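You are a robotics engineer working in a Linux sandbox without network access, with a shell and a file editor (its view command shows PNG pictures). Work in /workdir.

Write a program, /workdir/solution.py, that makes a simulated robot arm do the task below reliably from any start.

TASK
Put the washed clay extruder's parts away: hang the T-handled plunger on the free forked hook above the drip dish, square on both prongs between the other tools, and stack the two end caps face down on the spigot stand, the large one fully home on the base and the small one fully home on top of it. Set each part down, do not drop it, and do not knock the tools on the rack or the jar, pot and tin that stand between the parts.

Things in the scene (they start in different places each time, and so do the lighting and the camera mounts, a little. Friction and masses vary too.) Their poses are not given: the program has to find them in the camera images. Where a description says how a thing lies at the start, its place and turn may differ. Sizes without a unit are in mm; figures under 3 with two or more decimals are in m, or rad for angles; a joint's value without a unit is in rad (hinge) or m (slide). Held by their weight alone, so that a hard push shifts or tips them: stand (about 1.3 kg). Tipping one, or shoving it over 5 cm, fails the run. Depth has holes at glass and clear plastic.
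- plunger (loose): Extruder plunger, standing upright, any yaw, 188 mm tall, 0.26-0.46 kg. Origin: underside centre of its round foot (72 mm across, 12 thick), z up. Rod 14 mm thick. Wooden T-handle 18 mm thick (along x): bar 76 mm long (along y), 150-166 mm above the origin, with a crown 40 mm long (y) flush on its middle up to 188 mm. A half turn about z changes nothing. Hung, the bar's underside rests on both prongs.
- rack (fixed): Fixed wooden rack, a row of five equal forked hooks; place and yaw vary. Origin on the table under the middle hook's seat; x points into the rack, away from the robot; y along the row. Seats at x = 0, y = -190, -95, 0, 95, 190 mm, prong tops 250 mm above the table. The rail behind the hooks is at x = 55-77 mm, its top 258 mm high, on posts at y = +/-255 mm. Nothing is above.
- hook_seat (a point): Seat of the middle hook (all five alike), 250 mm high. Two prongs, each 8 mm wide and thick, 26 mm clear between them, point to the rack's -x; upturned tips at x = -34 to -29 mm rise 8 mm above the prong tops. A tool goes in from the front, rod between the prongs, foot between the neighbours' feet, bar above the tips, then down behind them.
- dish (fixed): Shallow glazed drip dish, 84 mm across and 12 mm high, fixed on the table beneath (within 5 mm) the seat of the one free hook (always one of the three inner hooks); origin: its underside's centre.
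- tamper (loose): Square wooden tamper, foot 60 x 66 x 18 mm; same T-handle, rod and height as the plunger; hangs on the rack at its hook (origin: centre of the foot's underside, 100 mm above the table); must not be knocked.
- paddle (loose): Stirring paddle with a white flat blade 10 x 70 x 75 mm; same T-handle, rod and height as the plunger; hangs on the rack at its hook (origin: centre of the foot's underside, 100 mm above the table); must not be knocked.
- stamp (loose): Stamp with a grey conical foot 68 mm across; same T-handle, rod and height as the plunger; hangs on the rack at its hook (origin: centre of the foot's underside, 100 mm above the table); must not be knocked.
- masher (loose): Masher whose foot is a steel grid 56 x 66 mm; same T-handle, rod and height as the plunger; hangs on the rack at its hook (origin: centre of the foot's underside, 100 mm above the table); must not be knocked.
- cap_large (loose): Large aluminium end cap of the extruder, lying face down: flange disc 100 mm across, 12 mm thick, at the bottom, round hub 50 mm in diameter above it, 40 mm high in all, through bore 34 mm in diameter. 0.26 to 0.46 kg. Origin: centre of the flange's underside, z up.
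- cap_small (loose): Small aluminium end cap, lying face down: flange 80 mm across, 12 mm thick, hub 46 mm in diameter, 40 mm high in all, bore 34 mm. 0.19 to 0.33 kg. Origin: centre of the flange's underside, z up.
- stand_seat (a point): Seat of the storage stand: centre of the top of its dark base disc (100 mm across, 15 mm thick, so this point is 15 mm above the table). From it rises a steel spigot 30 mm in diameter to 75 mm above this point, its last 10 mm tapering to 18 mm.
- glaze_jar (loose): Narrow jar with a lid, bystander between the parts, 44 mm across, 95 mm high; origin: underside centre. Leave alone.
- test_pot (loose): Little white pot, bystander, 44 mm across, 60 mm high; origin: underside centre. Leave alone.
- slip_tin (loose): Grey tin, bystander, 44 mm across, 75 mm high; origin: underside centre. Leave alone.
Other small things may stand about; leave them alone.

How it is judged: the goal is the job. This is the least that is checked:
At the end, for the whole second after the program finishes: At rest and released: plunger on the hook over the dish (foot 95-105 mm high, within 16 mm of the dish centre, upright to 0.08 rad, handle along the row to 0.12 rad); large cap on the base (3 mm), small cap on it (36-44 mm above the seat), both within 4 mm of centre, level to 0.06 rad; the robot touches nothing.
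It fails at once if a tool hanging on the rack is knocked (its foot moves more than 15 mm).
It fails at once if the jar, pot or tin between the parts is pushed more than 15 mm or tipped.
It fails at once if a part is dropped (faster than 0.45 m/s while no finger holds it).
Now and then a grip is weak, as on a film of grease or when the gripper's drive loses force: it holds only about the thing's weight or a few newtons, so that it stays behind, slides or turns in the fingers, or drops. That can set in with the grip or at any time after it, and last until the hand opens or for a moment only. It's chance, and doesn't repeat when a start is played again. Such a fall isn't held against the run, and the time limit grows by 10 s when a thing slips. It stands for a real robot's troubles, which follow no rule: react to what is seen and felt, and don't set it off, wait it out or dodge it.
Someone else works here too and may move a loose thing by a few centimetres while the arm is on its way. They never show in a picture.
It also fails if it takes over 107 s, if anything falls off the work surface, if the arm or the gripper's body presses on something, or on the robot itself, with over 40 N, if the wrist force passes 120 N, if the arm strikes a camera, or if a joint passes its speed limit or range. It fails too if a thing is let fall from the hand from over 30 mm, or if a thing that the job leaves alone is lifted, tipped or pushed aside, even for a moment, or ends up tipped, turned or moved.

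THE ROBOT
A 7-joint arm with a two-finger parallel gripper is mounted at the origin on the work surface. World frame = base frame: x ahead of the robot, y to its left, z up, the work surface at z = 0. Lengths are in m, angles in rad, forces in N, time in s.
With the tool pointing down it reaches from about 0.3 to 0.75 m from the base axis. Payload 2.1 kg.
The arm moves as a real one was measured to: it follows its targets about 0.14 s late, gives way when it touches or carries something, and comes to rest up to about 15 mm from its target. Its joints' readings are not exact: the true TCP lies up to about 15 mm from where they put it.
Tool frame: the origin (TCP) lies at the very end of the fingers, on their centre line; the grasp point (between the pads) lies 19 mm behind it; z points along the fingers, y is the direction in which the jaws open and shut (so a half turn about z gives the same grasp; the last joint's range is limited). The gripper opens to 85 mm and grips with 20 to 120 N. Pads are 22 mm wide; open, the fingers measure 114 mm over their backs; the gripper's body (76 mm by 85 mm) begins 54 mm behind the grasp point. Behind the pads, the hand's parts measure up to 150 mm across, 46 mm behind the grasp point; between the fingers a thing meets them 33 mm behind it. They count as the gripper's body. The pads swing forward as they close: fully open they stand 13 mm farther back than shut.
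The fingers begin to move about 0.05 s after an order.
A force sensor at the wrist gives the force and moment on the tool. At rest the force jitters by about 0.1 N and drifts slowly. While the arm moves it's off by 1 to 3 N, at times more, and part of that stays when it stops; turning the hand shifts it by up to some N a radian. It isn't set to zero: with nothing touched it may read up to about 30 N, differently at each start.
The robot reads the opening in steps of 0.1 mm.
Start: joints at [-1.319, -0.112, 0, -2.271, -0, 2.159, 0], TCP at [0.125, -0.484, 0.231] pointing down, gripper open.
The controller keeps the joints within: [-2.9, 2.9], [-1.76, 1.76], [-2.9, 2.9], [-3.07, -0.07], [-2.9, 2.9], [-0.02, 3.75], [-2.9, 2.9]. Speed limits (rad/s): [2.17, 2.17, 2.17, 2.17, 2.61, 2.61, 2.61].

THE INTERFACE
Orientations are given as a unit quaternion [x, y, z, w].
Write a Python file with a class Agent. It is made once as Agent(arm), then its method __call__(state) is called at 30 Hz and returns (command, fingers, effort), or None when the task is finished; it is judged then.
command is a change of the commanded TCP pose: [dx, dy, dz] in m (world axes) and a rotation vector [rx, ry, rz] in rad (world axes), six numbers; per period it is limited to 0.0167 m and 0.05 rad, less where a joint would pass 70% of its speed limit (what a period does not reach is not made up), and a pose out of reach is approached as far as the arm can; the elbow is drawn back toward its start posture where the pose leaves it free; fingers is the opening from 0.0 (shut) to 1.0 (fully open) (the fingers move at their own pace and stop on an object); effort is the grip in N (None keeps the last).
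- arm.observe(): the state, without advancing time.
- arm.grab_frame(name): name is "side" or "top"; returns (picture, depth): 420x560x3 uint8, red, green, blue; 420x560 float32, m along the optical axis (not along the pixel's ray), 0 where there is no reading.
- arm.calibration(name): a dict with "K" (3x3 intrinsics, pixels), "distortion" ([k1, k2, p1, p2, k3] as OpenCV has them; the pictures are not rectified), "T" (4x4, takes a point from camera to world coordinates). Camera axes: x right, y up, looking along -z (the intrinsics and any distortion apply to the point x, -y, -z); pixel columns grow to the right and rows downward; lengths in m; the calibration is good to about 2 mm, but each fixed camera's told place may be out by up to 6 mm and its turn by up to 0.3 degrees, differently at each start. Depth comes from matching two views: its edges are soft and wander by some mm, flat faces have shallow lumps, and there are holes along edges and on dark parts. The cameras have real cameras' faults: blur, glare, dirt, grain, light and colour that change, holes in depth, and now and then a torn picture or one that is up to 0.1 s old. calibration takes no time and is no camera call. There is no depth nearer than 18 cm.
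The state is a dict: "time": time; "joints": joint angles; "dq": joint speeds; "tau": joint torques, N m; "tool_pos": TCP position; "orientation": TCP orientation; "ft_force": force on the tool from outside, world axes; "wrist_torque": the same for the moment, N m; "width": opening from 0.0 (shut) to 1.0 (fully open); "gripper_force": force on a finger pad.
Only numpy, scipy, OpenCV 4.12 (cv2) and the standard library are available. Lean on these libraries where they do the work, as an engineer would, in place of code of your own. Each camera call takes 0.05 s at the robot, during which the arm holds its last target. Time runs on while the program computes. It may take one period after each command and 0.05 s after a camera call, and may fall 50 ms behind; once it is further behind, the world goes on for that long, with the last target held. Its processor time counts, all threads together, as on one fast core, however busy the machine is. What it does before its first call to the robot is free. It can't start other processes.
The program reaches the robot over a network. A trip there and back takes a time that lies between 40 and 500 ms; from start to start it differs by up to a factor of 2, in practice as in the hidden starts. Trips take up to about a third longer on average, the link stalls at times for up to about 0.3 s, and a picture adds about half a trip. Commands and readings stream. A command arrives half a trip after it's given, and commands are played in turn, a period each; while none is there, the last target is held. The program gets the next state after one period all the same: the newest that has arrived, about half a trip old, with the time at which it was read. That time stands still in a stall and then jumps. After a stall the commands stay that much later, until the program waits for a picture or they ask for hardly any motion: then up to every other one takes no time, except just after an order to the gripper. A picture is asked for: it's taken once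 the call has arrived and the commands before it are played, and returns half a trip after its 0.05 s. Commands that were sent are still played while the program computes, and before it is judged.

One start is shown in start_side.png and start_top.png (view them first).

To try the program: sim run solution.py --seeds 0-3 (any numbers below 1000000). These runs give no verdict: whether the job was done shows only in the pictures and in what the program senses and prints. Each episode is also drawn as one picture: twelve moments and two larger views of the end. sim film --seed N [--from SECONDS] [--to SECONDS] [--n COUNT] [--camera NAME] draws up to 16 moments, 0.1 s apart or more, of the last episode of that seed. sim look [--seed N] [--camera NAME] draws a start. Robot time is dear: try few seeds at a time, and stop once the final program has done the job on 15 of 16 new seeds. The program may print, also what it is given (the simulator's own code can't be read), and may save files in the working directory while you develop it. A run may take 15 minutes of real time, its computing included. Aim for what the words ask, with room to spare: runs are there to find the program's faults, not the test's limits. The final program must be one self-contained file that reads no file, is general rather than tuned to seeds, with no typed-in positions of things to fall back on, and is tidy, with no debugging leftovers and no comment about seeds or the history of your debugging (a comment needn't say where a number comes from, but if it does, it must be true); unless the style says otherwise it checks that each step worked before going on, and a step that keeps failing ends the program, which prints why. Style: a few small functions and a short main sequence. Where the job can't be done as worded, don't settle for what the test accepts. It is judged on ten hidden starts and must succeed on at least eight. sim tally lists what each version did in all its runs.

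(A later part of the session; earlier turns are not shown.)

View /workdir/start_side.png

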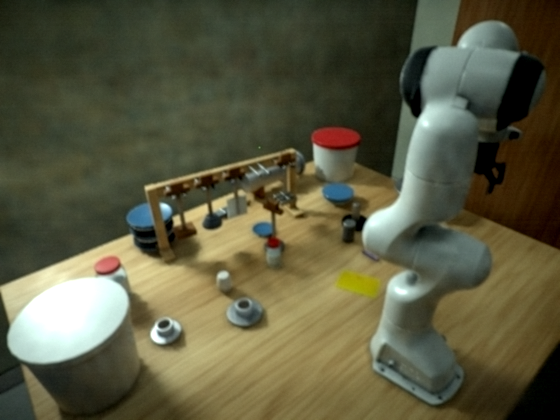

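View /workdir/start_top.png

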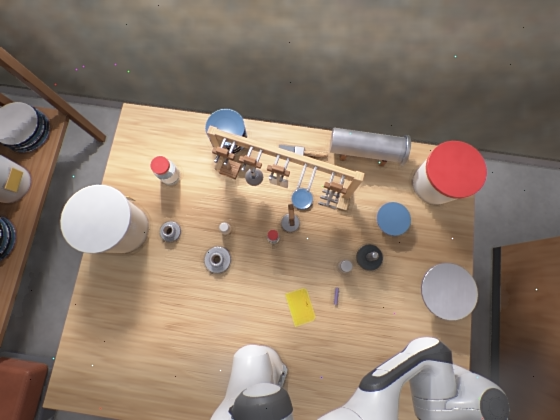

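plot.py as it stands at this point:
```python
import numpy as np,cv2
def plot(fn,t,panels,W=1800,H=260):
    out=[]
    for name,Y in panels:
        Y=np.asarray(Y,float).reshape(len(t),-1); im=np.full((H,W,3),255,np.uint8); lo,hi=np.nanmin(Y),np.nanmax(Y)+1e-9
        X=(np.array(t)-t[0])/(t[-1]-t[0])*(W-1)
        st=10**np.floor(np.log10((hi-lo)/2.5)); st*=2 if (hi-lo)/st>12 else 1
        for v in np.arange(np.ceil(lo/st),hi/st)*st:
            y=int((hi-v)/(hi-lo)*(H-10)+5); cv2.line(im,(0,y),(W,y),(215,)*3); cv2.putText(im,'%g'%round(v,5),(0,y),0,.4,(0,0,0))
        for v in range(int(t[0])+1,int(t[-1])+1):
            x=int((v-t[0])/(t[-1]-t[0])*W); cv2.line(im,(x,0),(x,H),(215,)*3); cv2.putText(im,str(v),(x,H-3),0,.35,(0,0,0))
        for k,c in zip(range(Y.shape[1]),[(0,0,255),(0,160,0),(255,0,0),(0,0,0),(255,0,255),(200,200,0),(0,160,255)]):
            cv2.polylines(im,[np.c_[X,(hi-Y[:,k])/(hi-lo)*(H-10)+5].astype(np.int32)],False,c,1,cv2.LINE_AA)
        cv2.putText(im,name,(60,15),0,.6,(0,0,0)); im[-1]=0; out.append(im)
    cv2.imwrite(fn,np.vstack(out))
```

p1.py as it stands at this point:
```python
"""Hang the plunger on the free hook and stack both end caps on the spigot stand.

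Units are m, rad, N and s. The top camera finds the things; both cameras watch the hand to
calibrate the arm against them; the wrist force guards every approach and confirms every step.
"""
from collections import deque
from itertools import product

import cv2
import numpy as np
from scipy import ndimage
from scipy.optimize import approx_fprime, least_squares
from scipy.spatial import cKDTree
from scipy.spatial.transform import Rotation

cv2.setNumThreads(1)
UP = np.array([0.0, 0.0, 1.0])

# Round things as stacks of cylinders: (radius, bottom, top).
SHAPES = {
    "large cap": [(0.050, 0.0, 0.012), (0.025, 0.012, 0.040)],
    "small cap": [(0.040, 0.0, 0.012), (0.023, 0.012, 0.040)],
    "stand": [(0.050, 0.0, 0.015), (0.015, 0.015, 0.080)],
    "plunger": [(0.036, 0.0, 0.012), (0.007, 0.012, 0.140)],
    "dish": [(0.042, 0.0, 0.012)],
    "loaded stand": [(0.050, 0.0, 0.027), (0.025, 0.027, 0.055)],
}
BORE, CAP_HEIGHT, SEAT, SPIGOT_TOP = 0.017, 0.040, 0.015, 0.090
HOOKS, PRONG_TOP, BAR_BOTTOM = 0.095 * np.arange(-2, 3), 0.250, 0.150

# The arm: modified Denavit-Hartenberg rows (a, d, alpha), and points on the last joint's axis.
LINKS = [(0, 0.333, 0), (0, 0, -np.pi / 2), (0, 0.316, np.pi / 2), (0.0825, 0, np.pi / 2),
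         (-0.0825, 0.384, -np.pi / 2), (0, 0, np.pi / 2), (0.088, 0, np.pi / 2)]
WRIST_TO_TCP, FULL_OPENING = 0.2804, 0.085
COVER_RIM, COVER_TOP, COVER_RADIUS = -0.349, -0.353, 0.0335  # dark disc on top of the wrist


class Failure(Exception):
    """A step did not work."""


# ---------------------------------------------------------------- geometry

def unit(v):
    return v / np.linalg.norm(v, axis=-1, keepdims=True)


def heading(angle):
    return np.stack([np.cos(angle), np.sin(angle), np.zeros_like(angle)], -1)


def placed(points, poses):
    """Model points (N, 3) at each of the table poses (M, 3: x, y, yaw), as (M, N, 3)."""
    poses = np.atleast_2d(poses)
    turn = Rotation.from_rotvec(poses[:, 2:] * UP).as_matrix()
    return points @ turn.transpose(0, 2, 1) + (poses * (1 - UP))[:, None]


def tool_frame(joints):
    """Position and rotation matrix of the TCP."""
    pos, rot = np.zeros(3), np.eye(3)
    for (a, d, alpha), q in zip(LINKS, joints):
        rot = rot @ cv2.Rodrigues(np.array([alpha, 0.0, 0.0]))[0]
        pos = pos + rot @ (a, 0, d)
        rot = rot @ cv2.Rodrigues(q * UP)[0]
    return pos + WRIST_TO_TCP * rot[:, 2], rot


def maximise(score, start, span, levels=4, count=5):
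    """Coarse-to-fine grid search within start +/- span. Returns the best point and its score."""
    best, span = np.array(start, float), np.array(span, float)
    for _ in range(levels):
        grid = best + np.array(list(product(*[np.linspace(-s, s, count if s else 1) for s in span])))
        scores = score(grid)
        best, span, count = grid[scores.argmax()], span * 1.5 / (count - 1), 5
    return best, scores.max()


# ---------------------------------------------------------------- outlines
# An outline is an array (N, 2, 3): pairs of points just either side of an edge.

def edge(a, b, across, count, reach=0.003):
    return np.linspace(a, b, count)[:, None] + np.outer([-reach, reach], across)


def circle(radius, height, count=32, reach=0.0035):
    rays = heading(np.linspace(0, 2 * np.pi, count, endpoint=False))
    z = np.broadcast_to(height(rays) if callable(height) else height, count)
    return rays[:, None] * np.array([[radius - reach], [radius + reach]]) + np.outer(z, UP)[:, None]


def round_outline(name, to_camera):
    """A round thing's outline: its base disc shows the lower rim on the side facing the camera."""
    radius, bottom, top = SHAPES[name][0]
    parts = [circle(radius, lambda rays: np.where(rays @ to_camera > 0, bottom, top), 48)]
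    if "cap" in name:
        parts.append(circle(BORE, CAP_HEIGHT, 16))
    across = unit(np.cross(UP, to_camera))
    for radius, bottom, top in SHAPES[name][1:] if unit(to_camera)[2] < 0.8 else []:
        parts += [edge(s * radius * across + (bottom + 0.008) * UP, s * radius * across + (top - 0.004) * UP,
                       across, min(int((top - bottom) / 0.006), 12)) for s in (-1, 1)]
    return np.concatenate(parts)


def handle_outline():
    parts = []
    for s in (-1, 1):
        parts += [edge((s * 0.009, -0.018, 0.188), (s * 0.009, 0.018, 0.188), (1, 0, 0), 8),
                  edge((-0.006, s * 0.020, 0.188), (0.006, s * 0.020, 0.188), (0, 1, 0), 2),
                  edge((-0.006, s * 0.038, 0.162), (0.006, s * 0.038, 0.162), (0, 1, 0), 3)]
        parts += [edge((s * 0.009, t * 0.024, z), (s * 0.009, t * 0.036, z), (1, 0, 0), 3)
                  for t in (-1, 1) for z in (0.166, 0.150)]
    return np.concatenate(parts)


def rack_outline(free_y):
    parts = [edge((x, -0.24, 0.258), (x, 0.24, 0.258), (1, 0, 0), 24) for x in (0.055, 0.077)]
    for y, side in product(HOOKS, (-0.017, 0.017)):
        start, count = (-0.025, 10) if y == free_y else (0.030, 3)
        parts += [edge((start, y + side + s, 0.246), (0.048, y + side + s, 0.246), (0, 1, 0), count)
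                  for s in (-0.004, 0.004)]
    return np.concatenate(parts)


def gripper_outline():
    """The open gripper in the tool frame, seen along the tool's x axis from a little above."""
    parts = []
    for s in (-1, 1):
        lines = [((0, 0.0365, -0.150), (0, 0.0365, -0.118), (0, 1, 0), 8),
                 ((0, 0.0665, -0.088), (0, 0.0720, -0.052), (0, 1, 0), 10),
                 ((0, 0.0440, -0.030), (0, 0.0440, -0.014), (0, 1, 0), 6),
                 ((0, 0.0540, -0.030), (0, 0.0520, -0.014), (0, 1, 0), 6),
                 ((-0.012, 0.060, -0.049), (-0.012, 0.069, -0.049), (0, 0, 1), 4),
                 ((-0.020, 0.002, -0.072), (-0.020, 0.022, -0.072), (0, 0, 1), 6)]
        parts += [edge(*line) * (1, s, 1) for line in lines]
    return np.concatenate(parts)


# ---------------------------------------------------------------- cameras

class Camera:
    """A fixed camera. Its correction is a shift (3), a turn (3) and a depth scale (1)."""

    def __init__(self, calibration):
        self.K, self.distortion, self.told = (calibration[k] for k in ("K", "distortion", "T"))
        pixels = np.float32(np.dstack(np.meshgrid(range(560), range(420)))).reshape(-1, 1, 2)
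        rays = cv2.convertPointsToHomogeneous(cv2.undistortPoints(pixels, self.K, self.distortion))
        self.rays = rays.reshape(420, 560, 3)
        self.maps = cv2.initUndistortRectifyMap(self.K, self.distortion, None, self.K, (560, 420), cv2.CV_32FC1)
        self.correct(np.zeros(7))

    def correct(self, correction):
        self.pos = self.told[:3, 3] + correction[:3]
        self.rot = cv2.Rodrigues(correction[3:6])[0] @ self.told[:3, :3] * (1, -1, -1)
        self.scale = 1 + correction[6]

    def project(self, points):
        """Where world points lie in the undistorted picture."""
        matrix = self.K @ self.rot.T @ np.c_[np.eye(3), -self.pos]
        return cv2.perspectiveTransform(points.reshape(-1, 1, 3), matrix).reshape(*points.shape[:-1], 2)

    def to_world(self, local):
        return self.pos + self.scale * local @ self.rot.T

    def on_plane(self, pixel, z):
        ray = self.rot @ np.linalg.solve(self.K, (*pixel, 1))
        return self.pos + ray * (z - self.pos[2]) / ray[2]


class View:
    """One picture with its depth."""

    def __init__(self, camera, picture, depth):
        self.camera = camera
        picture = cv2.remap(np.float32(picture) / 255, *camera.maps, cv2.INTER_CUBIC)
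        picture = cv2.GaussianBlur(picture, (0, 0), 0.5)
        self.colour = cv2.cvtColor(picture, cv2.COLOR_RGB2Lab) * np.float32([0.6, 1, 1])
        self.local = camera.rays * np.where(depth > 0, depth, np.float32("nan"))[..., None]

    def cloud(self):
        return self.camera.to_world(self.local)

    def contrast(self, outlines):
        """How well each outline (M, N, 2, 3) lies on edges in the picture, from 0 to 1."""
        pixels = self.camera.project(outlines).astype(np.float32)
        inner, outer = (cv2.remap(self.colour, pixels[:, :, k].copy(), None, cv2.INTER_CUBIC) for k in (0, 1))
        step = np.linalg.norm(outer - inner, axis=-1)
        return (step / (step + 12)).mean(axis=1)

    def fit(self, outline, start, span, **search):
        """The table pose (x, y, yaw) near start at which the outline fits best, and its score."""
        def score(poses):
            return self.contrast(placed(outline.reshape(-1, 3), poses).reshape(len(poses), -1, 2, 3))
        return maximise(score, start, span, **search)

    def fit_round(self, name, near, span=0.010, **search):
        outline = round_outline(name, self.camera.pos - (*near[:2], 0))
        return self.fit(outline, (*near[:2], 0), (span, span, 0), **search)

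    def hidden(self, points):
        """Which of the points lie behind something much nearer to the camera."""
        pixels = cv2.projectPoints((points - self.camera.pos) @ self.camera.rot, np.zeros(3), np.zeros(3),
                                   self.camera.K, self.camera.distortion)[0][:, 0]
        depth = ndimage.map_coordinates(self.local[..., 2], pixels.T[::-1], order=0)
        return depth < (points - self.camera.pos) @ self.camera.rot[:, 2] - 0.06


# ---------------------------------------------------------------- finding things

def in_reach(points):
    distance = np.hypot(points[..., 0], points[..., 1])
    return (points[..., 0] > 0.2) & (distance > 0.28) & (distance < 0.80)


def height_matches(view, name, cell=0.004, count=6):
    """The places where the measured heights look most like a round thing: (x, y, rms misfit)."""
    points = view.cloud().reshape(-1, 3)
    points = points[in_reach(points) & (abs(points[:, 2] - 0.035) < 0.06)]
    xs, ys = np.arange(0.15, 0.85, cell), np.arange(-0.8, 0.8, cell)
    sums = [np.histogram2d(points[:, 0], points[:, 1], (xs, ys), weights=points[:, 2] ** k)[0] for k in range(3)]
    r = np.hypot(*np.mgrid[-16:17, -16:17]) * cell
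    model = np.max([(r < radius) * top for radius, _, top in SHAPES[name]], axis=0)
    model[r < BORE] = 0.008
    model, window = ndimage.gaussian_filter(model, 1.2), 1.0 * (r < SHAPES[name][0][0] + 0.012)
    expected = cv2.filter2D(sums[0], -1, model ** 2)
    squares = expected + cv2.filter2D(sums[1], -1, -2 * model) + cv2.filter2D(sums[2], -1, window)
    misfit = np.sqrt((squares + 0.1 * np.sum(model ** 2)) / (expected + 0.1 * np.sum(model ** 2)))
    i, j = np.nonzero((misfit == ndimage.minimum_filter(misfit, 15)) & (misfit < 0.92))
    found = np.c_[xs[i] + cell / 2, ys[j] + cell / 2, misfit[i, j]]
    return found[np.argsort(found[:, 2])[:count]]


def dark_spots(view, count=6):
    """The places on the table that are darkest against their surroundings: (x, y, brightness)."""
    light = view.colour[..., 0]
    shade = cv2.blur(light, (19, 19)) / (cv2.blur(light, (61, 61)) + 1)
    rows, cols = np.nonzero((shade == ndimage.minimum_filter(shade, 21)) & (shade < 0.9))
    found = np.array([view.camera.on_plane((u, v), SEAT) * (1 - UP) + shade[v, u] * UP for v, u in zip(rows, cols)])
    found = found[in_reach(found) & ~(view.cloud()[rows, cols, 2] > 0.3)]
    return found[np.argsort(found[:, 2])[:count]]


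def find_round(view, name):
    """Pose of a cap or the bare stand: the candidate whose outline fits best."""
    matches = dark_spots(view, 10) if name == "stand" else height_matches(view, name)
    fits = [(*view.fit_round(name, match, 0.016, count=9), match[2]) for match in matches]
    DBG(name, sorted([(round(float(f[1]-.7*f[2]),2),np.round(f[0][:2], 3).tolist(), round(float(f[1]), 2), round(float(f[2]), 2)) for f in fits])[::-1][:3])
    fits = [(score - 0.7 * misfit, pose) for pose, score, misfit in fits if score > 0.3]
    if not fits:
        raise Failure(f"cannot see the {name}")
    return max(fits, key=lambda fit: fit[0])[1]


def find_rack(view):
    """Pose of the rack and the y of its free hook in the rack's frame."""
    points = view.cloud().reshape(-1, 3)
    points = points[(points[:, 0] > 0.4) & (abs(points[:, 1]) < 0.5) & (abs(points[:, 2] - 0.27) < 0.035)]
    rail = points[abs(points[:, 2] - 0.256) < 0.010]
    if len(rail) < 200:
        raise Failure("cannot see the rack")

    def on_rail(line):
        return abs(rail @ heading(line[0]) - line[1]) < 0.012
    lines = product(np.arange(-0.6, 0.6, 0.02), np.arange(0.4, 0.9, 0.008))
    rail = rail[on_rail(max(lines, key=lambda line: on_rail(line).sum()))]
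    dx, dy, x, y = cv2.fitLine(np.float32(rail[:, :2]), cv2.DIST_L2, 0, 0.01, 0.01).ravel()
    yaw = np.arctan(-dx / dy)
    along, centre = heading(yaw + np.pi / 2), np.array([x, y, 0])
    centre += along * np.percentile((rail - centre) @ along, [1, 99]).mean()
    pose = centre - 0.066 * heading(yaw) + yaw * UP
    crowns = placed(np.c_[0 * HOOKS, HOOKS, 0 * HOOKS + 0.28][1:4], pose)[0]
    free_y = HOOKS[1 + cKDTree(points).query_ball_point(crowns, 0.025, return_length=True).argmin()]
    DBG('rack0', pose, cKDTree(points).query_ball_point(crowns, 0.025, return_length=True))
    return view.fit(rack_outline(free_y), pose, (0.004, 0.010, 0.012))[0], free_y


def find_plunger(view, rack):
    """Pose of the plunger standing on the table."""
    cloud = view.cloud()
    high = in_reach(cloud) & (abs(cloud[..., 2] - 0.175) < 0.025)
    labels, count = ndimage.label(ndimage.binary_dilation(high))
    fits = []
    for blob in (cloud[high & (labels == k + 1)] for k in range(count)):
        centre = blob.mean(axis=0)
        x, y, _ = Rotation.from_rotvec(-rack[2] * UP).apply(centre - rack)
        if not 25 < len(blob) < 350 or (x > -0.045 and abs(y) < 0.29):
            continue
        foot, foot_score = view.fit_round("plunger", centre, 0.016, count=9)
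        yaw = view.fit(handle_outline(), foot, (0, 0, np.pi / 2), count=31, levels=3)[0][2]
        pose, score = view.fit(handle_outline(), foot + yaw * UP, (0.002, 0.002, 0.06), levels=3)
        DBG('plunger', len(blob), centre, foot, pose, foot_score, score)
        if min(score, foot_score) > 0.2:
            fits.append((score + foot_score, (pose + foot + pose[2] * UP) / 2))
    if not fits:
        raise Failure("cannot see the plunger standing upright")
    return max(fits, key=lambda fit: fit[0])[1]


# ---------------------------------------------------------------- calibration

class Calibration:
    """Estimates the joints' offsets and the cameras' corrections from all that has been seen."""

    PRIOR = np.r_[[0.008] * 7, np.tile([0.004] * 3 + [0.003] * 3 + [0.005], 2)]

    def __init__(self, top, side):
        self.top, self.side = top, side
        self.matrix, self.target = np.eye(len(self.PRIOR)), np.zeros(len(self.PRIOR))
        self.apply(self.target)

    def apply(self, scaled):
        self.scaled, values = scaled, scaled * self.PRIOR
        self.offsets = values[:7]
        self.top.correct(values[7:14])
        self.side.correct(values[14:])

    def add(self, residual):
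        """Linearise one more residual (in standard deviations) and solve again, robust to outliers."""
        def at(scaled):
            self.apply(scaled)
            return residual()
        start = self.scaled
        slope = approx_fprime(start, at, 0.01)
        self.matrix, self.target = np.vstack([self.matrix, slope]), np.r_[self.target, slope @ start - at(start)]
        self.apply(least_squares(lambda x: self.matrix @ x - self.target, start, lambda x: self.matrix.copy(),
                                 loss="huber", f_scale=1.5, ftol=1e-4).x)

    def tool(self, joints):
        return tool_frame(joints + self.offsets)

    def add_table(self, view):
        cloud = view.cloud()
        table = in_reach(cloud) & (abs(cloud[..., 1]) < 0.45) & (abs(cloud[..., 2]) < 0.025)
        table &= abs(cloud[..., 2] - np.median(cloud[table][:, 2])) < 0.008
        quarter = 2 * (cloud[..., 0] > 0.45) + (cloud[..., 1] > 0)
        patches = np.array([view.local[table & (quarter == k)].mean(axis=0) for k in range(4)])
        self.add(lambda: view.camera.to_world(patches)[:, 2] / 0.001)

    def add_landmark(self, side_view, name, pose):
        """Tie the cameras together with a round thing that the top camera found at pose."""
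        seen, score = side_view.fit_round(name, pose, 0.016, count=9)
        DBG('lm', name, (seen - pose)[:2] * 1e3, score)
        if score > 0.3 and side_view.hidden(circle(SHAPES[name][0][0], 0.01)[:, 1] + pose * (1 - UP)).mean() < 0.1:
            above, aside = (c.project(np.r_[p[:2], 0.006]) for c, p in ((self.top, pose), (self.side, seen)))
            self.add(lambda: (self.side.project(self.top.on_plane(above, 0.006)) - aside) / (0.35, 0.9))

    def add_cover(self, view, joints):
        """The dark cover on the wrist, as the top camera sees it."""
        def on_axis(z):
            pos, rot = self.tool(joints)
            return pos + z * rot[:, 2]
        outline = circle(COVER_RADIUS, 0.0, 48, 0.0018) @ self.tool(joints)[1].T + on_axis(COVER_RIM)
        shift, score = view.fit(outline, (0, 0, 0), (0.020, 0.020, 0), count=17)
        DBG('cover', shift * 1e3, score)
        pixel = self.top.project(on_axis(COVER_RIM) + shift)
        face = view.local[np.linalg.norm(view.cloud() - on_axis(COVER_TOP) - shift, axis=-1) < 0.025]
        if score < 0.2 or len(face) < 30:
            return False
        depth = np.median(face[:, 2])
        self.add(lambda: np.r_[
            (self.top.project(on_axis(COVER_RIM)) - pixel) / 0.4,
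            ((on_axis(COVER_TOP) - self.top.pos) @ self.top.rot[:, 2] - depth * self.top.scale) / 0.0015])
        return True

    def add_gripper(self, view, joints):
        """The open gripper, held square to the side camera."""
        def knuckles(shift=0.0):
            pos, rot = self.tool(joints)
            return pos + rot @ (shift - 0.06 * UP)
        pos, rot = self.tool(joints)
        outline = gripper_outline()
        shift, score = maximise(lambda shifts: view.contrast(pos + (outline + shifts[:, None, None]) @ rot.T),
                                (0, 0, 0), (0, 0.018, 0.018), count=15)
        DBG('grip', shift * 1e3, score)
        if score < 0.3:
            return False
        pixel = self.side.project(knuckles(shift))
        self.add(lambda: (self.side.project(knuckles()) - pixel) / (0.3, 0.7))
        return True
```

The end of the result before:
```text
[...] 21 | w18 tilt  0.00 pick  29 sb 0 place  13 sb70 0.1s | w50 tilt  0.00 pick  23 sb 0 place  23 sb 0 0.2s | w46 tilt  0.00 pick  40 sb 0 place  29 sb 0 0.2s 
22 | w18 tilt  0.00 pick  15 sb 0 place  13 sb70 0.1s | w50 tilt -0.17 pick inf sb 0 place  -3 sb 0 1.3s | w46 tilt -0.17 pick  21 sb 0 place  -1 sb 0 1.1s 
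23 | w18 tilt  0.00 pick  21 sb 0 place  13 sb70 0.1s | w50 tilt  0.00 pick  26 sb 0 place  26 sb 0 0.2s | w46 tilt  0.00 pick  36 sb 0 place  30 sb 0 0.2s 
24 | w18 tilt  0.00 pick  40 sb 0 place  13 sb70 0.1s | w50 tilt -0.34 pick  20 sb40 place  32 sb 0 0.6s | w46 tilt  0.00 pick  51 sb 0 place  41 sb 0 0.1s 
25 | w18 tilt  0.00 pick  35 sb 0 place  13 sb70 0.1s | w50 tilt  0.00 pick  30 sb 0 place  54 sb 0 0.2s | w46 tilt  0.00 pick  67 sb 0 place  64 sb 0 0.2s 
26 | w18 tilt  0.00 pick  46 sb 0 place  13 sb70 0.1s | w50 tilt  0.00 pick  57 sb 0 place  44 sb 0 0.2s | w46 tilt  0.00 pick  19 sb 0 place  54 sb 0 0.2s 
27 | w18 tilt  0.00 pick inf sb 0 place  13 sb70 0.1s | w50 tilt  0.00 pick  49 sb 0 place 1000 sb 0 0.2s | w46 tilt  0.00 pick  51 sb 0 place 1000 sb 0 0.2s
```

```bash
cd /workdir; sed -i 's/import deque$/import deque, namedtuple/' p1.py; cat > p3.py <<'E'
# ---------------------------------------------------------------- motion
# Motions are generators that yield one command per period.

RATE, GRIP_FORCE = 30, 70.0


def difference(pos, rot, from_pos, from_rot):
    return np.r_[pos - from_pos, (rot * from_rot.inv()).as_rotvec()]


class Hand:
    """Moves the calibrated TCP along a reference. PI feedback makes up for joint friction and sag."""

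    def __init__(self, calibration, state):
        self.calibration, self.forces = calibration, deque(maxlen=6)
        self.opening, self.holding, self.time = FULL_OPENING, None, None
        self.bias, self.error = np.zeros(6), np.zeros(6)
        self.sense(state)
        self.goal, self.goal_rot = self.pos, self.rot
        self.sent = state["tool_pos"], Rotation.from_quat(state["orientation"])

    def sense(self, state):
        self.fresh, self.time = state["time"] != self.time, state["time"]
        self.pos, matrix = self.calibration.tool(state["joints"])
        self.rot = Rotation.from_matrix(matrix)
        self.misreading = difference(state["tool_pos"], Rotation.from_quat(state["orientation"]), self.pos, self.rot)
        self.joints, self.width = state["joints"], state["width"] * FULL_OPENING
        self.still = abs(state["dq"][[1, 3, 5, 6]]).max() < 0.04
        self.forces.append(state["ft_force"])

    def force(self, count=2):
        return np.mean(list(self.forces)[-count:], axis=0)

    def step(self, feedback=True, along=np.zeros(3)):
        """One period. Feedback ignores the direction of travel, in which the arm simply lags."""
        if self.holding and self.width < self.holding - 0.006:
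            self.holding = None
            raise Failure("the part slipped out of the fingers")
        if not feedback:
            self.error, self.bias = 0.9 * self.error, 0.98 * self.bias
        elif self.fresh:
            error = difference(self.goal, self.goal_rot, self.pos, self.rot)
            error[:3] -= along * (along @ error[:3])
            self.error = np.clip(error, -0.04, 0.04)
            self.bias += 1.6 * self.error / RATE
        shift = self.misreading + self.bias + 0.5 * self.error
        command = difference(self.goal + shift[:3], Rotation.from_rotvec(shift[3:]) * self.goal_rot, *self.sent)
        command /= max(1, np.linalg.norm(command[:3]) / 0.016, np.linalg.norm(command[3:]) / 0.049)
        self.sent = self.sent[0] + command[:3], Rotation.from_rotvec(command[3:]) * self.sent[1]
        yield command

    def wait(self, seconds, **how):
        for _ in range(round(seconds * RATE)):
            yield from self.step(**how)

    def come_to_rest(self, **how):
        yield from self.wait(0.35, **how)
        for _ in range(RATE):
            if self.still:
                break
            yield from self.step(**how)

    def settle(self, tolerance=0.0015, patience=2.0):
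        for _ in range(round(patience * RATE)):
            yield from self.step()
            if np.linalg.norm(self.error * (1, 1, 1, 0.15, 0.15, 0.1)) < tolerance:
                return

    def travel(self, goal, rot=None):
        """A quick move through free space. The hand turns the way that its last joint can."""
        start, rot = self.goal, rot or self.goal_rot
        angles = np.array([r.as_euler("ZYX") for r in (self.goal_rot, rot)])[:, :2]
        bearings = np.arctan2(*np.array([start, goal]).T[1::-1])
        angles[:, 0] = bearings + (angles[:, 0] - bearings + np.pi) % (2 * np.pi) - np.pi
        (turn, tilt), swing = angles[1] - angles[0], bearings[1] - bearings[0]
        seconds = max(np.linalg.norm(goal - start) / 0.26, abs(swing) / 0.6, abs(turn) / 0.9,
                      abs(turn - swing) / 1.0, abs(tilt) / 0.5)
        if seconds < 0.01:
            return
        for share in 0.5 - 0.5 * np.cos(np.linspace(0, np.pi, int(max(seconds, 0.5) * RATE))):
            self.goal = start + share * (goal - start)
            self.goal_rot = hand_rotation(*(angles[0] + share * (angles[1] - angles[0])))
            yield from self.step(feedback=False)

    def glide(self, goal, speed=0.08, limit=7.0, give=False):
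        """A straight, accurate move. Stops and returns False if it meets more than limit newtons.

        With give, the line moves aside where it is pushed, as it is by a taper.
        """
        length = np.linalg.norm(goal - self.goal)
        if length < 0.002:
            return True
        along, rest = unit(goal - self.goal), self.force(6)
        steps = np.diff(0.5 - 0.5 * np.cos(np.linspace(0, np.pi, int(max(length / speed, 0.5) * RATE))))
        for share in np.r_[steps, np.zeros(10)]:
            if not (yield from self.advance(along, share * length, rest, limit, give)):
                return False
        return True

    def lower_onto(self, floor, speed=0.018):
        """Go down until the part rests on something, but not below floor. True if it rests."""
        rest = self.force(6)
        while self.pos[2] > floor and self.goal[2] > floor - 0.03:
            if not (yield from self.advance(-UP, speed / RATE, rest, 5.0, True)):
                return True
        return False

    def advance(self, along, distance, rest, limit, give):
        push = self.force() - rest
        sideways = push - along * (along @ push)
        size = np.linalg.norm(sideways)
        if -push @ along > limit or size > (25 if give else limit):
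            DBG('contact', self.pos, push)
            self.goal = self.goal + along * (along @ (self.pos - self.goal - self.bias[:3]))
            return False
        if give and size > 2.0:
            self.goal = self.goal + 0.0009 * sideways * (1 - 2.0 / size) / RATE
        self.goal = self.goal + distance * along
        yield from self.step(along=along)
        return True

    def work_fingers(self, opening):
        """Open or shut the fingers and wait until they have stopped."""
        self.opening, self.holding = opening, None
        start, widths = self.time, deque(maxlen=4)
        while self.time < start + 0.6 or len(widths) < 4 or np.ptp(widths) > 0.0003:
            yield from self.step(along=UP)
            if self.fresh:
                widths.append(self.width)


# ---------------------------------------------------------------- the task

class Agent:
    def __init__(self, arm):
        self.arm = arm
        self.cameras = {name: Camera(arm.calibration(name)) for name in ("top", "side")}
        self.calibration = Calibration(*self.cameras.values())
        self.hand = Hand(self.calibration, arm.observe())
        self.way_out = []  # waypoints that lead from among the things back to the lane, last first
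        self.view = self.rack = self.free_hook = self.stand = None
        self.job = self.main()

    def __call__(self, state):
        self.hand.sense(state)
        command = next(self.job, None)
        return None if command is None else (command, self.hand.opening / FULL_OPENING, GRIP_FORCE)

    def main(self):
        try:
            yield from self.calibrate()
            for part in ("plunger", "large cap", "small cap"):
                yield from self.put_away(part)
            print("All three parts are put away.")
        except Failure as why:
            print(f"Stopped: {why}.")

    def picture(self, name):
        view = View(self.cameras[name], *self.arm.grab_frame(name))
        self.hand.sense(self.arm.observe())
        return view

    def calibrate(self):
        """Tie the cameras to the table and to each other, then show them the hand in a few places."""
        hand, calibration = self.hand, self.calibration
        top, side = self.picture("top"), self.picture("side")
        calibration.add_table(top)
        calibration.add_table(side)
        self.rack, self.free_hook = find_rack(top)
        for name in ("stand", "large cap", "small cap", "plunger", "dish"):
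            with suppress(Failure):
                calibration.add_landmark(side, name, self.find(top, name))
        seen = 0
        for bearing in (-0.45, 0.1, 0.75):
            spot = 0.39 * heading(bearing) + 0.235 * UP
            x, y, _ = spot - side.camera.pos
            yield from hand.travel(spot, hand_rotation(np.arctan2(y, x)))
            yield from hand.come_to_rest(feedback=False)
            seen += calibration.add_cover(self.picture("top"), hand.joints)
            calibration.add_gripper(self.picture("side"), hand.joints)
        DBG('cal', calibration.scaled * calibration.PRIOR * 1e3)
        if not seen:
            raise Failure("cannot see the wrist to calibrate the arm")

    def seat(self):
        """Where the plunger's origin belongs."""
        return placed(np.array([[0, self.free_hook, PRONG_TOP - BAR_BOTTOM]]), self.rack)[0, 0]

    def find(self, view, name):
        if name == "dish":
            return view.fit_round(name, self.seat())[0]
        return find_plunger(view, self.rack) if name == "plunger" else find_round(view, name)

    def back_out(self):
        while self.way_out:
            waypoint = self.way_out.pop()
            if len(self.way_out) >= 2:
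                yield from self.hand.glide(waypoint, 0.10, limit=40.0)
            else:
                yield from self.hand.travel(waypoint)

    def look(self):
        yield from self.back_out()
        yield from self.hand.travel(LOOKOUT, hand_rotation(0.0))
        yield from self.hand.wait(0.2, feedback=False)
        self.view = self.picture("top")

    def put_away(self, part, attempts=4):
        """Pick and place the part until the top camera sees it in its place."""
        if self.view is None:
            yield from self.look()
            self.rack, self.free_hook = find_rack(self.view)
        for _ in range(attempts):
            try:
                yield from self.transfer(part)
            except Failure as why:
                print(f"{self.hand.time:.0f} s, {part}: {why}.")
            yield from self.look()
            if self.in_place(part):
                return
        raise Failure(f"the {part} is not in its place after {attempts} attempts")

    def in_place(self, part):
        points = self.view.cloud().reshape(-1, 3)
        if part == "plunger":
            crown = self.seat() + 0.183 * UP
            DBG('crown', (np.linalg.norm(points - crown, axis=1) < 0.025).sum())
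            return (np.linalg.norm(points - crown, axis=1) < 0.025).sum() > 15
        stand, score = self.view.fit_round("loaded stand", self.stand, 0.06, count=31)
        radius = np.linalg.norm(points[:, :2] - stand[:2], axis=1)
        inner, outer = (np.median(points[(abs(radius - r) < 0.005) & (points[:, 2] < 0.11), 2]) for r in (0.022, 0.034))
        DBG('stack', stand - self.stand, score, inner, outer)
        self.stand = stand
        return inner > 0.045 if part == "large cap" else outer > 0.05

    def transfer(self, part):
        pose = self.find(self.view, part)
        if part == "plunger":
            home, taken = self.seat(), [(pose, 0.06)]
        else:
            if part == "large cap":
                self.stand = self.find(self.view, "stand")
            home = self.stand + (SEAT + CAP_HEIGHT * (part == "small cap")) * UP
            taken = [(pose, SHAPES[part][0][0] + 0.008), (self.stand, 0.056)]
        tree = obstacles(self.view, self.rack, self.free_hook if part == "plunger" else None, taken)
        grip, pick, place = plan_transfer(tree, self.rack, part, pose, home)
        DBG('plan', part, pose, home, grip.width, pick.rot.as_euler('ZYX')[:2], place.rot.as_euler('ZYX')[:2], pick.clearance, place.clearance)
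        offset = yield from self.pick(part, pose, grip, pick)
        try:
            yield from self.place(part, grip, place, offset)
        except Failure:
            if self.hand.holding:
                yield from self.put_back(grip, pick)
            raise

    def hover(self, path, rot):
        """Go by the lane to the hover point and show the wrist to the top camera there."""
        yield from self.hand.travel(path[0], rot)
        yield from self.hand.travel(path[1])
        self.way_out = list(path[:2])
        yield from self.hand.come_to_rest(feedback=False)
        self.calibration.add_cover(self.picture("top"), self.hand.joints)

    def check_unmoved(self, name, pose):
        """The wrist hides the thing from above, so the side camera checks that it is still there."""
        view = self.picture("side")
        there = view.fit_round(name, pose, 0.004, levels=2)[1]
        found, score = view.fit_round(name, pose, 0.05, count=21, levels=3)
        hidden = view.hidden(circle(SHAPES[name][0][0], 0.01)[:, 1] + pose * (1 - UP)).mean()
        DBG('side', name, (found - pose)[:2] * 1e3, there, score, hidden)
        if np.linalg.norm((found - pose)[:2]) > 0.010 and score > there + 0.05 and hidden < 0.5:
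            raise Failure(f"the {name} has been moved")

    def pick(self, part, pose, grip, approach):
        """Grip the part and lift it out. Returns how far off centre it is held, along the pads."""
        hand, (_, _, above, goal) = self.hand, approach.path
        hand.opening = grip.opening
        yield from self.hover(approach.path, approach.rot)
        self.check_unmoved(part, pose)
        yield from hand.settle(0.003)
        clear = yield from hand.glide(above, 0.11)
        self.way_out.append(above)
        if not (clear and (yield from hand.glide(goal, 0.04))):
            raise Failure("the fingers met something on the way down")
        yield from hand.settle()
        empty = hand.force(6)
        yield from hand.work_fingers(0.0)
        DBG('grip', hand.width, (hand.pos - goal) * 1e3, hand.force(6) - empty)
        if abs(hand.width - grip.width) > 0.004:
            yield from hand.work_fingers(grip.opening)
            raise Failure("the fingers did not close on it")
        hand.holding = hand.width
        offset = hand.rot.inv().apply(hand.pos - goal) * (1, 0, 1)
        yield from self.back_out()
        DBG('weight', hand.force(6) - empty)
        return offset

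    def place(self, part, grip, approach, offset):
        hand, path = self.hand, approach.path + approach.rot.apply(offset)
        _, _, above, goal = path
        yield from self.hover(path, approach.rot)
        if part != "plunger":
            self.check_unmoved("stand" if part == "large cap" else "loaded stand", self.stand)
        yield from hand.settle(0.002)
        if not (yield from hand.glide(above, 0.05, give=part == "plunger")):
            raise Failure("it met something on the way in")
        self.way_out.append(hand.goal)
        if part != "plunger":
            yield from hand.settle()
            if not (yield from hand.glide(hand.goal - 0.028 * UP, 0.025, 14.0, give=True)):
                raise Failure("the bore missed the spigot")
        clear = yield from hand.glide(np.r_[hand.goal[:2], goal[2] + 0.004], 0.05, 10.0, give=True)
        rests = not clear or (yield from hand.lower_onto(goal[2] - 0.010))
        DBG('rest', rests, (hand.pos - goal) * 1e3, hand.width)
        if not (rests and hand.pos[2] < goal[2] + 0.008):
            raise Failure("it did not come to rest at the right height")
        self.way_out[-1] = np.r_[hand.goal[:2], above[2]]
        yield from hand.work_fingers(grip.opening)

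    def put_back(self, grip, approach):
        """Set the part down where it was picked up."""
        yield from self.back_out()
        yield from self.hover(approach.path, approach.rot)
        yield from self.hand.glide(approach.path[2])
        self.way_out.append(approach.path[2])
        if (yield from self.hand.glide(approach.path[3] + 0.015 * UP, 0.04)):
            yield from self.hand.lower_onto(approach.path[3][2] - 0.012)
        yield from self.hand.work_fingers(grip.opening)
E
sed -i 's/^from itertools import product/from contextlib import suppress\nfrom itertools import product/' p1.py
cat > dbg.py <<'E'


import pickle, os
np.set_printoptions(suppress=True, linewidth=200, precision=3)
_A = [None]
_TXT = []
def DBG(*a):
    if a[0] in ('rack0', 'large cap', 'small cap', 'stand', 'plunger', 'lm') and not os.path.exists('/workdir/VERBOSE'): return
    s = ' '.join(str(np.round(x, 1 if abs(x).max() > 1.6 else 4) if isinstance(x, np.ndarray) else round(float(x), 4) if isinstance(x, (float, np.floating)) else x) for x in a)
    s = '[%.1f] %s' % (_A[0].hand.time if _A[0] else 0, s); _TXT.append(s); print(s)
_Base = Agent
class Agent(_Base):
    def __init__(s, arm):
        s.log = []; s.fr = []
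        super().__init__(arm); _A[0] = s
        s.fn = '/workdir/runs/r_%d.pkl' % os.getpid(); print(s.fn); s.f = open(s.fn, 'wb')
        pickle.dump(('cal', {n: arm.calibration(n) for n in ('top', 'side')}), s.f)
    def picture(s, name):
        fr = s.arm.grab_frame(name); st = s.arm.observe()
        pickle.dump(('fr', name, fr, st, s.calibration.scaled), s.f)
        s.hand.sense(st)
        return View(s.cameras[name], *fr)
    def __call__(s, st):
        c = super().__call__(st); h = s.hand
        pickle.dump(('st', st, h.pos, h.goal, h.bias.copy(), h.opening, (h.goal_rot * h.rot.inv()).as_rotvec()), s.f); s.f.flush()
        return c
E
mkdir -p runs; cat > mk.sh <<'E'
cat p1.py p2.py p3.py dbg.py > dev.py
E
sh mk.sh; sim run dev.py --seeds 2
```

```text
seed 2: ran (89.09 s, 2.33 s of it while the program computed)
  peaks (forces smoothed over 0.04 s; joint_speed as a share of its limit): {'wrist_N': 14.6, 'joint_speed': 0.69}; upsets: ['plunger was moved 19 mm at 14.3 s']
  printed:
    /workdir/runs/r_17344.pkl
    [3.2] cover [6.3 1.2 0. ] 0.5833
    [3.6] grip [0.  1.6 0. ] 0.5956
    [5.3] cover [ 2.9 -1.6  0. ] 0.6519
    [5.7] grip [ 0.     0.603 -1.155] 0.5632
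    [7.4] cover [0.7 1.9 0. ] 0.6338
    [7.7] grip [ 0.   1.4 -4.2] 0.6719
    [7.7] cal [-3.1  2.3 -0.7  0.6 -7.3 -7.3  0.  -4.3 -0.5 -2.6  0.6  1.3  0.3  2.8 -5.1 -1.  -0.6 -1.8  2.8 -1.8 -1.4]
    [9.5] plan plunger [ 0.578  0.263 -1.315] [0.656 0.07  0.1  ] 0.018 [0.256 0.   ] [1.408 0.   ] 0.039 0.0128
    [12.6] cover [2.  0.4 0. ] 0.5259
    [12.9] side plunger [ 3.1 -0.7] 0.5563 0.5571 0.0
    [15.0] contact [0.58  0.264 0.191] [-2.5 -0.9  7.3]
    15 s, plunger: the fingers met something on the way down.
    [18.9] crown 0
    [18.9] plan plunger [ 0.594  0.253 -1.3  ] [0.656 0.07  0.1  ] 0.018 [0.271 0.   ] [1.408 0.   ] 0.02 0.0128
    [21.8] cover [-2.5 -2.5  0. ] 0.4907
    [22.1] side plunger [5.  0.7] 0.5555 0.5558 0.0
    [27.3] grip 0.0169 [ 0.987 -0.994 -0.128] [-0.202 -0.302  0.896]
    [29.1] weight [ 1.  -0.3 -2.3]
    [32.2] cover [2.3 0.6 0. ] 0.5392
    [38.1] contact [0.661 0.07  0.263] [ 0.4 -1.8  5.2]
    [38.1] rest True [ 4.4 -1.  -0.3] 0.0169
    [42.9] crown 62
    [42.9] plan large cap [ 0.456 -0.362  0.   ] [0.441 0.075 0.015] 0.05 [-0.672  0.   ] [0.17 0.  ] 0.029 0.048
    [46.1] cover [0.   0.22 0.  ] 0.5105
    [46.5] side large cap [-7.6  3.8] 0.3848 0.3941 0.0
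    [51.6] grip 0.047 [ 1.474 -0.808  0.927] [-0.024 -0.129  0.297]
    [53.4] weight [-0.06  -0.216 -0.912]
    [55.7] cover [-0.938  0.586  0.   ] 0.5986
    [56.2] side stand [-2.6  2.6] 0.4511 0.4516 0.0938
    [63.0] contact [0.442 0.076 0.036] [-2.4  0.1  5.9]
    [63.0] rest True [-0.543 -0.214 -1.099] 0.047
    [66.9] stack [0.002 0.001 0.   ] 0.5393 0.0523 0.0308
    [66.9] plan small cap [ 0.449 -0.203  0.   ] [0.443 0.077 0.055] 0.046 [-0.424  0.   ] [0.172 0.   ] 0.0403 0.0573
    [69.2] cover [-1.069  0.     0.   ] 0.5842
    [69.5] side small cap [ 0.    -0.703] 0.3905 0.3906 0.0
    [73.8] grip 0.0441 [0.834 0.535 1.26 ] [-0.364  0.202  1.117]
    [75.1] weight [-0.1  0.  -4.2]
    [76.8] cover [-0.806  0.938  0.   ] 0.5949
    [77.1] side loaded stand [-3.1  1.2] 0.4334 0.4336 0.1562
    [84.2] contact [0.444 0.077 0.074] [-1.2 -0.5  5.1]
    [84.2] rest True [ 0.328 -0.285  0.102] 0.0441
    [87.7] stack [0.004 0.002 0.   ] 0.4956 0.0812 0.0651
    All three parts are put away.
seed 2 drawn, picture: /workdir/pics/film_34_2.png
1 run
```

View /workdir/pics/film_34_2.png

```bash
cd /workdir; cat > pl.py <<'E'
import pickle,sys,numpy as np
from plot import plot
def load(fn):
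    f=open(fn,'rb'); o=[]
    while True:
        try: o.append(pickle.load(f))
        except Exception: return o
if __name__=='__main__':
    a,b=map(float,sys.argv[2:4])
    L=[x for x in load('runs/r_%s.pkl'%sys.argv[1]) if x[0]=='st' and a<=x[1]['time']<=b]
    t=[x[1]['time'] for x in L]; g=lambda k:np.array([x[1][k] for x in L]); P=np.array([x[2] for x in L]); G=np.array([x[3] for x in L])
    plot('pics/p.png',t,[('pos',np.c_[P,G[:,2]]),('err mm',((P-G)*1e3).clip(-10,10)),('rot err',np.array([x[6] for x in L]).clip(-.04,.04)),('F',g('ft_force')-g('ft_force')[0]),('width/gf',np.c_[g('width')*85,g('gripper_force')]),('bias',np.array([x[4][:3] for x in L])*1e3),('dq',g('dq'))],H=200)
E
python3 pl.py 17344 9 67
```

View /workdir/pics/p.png

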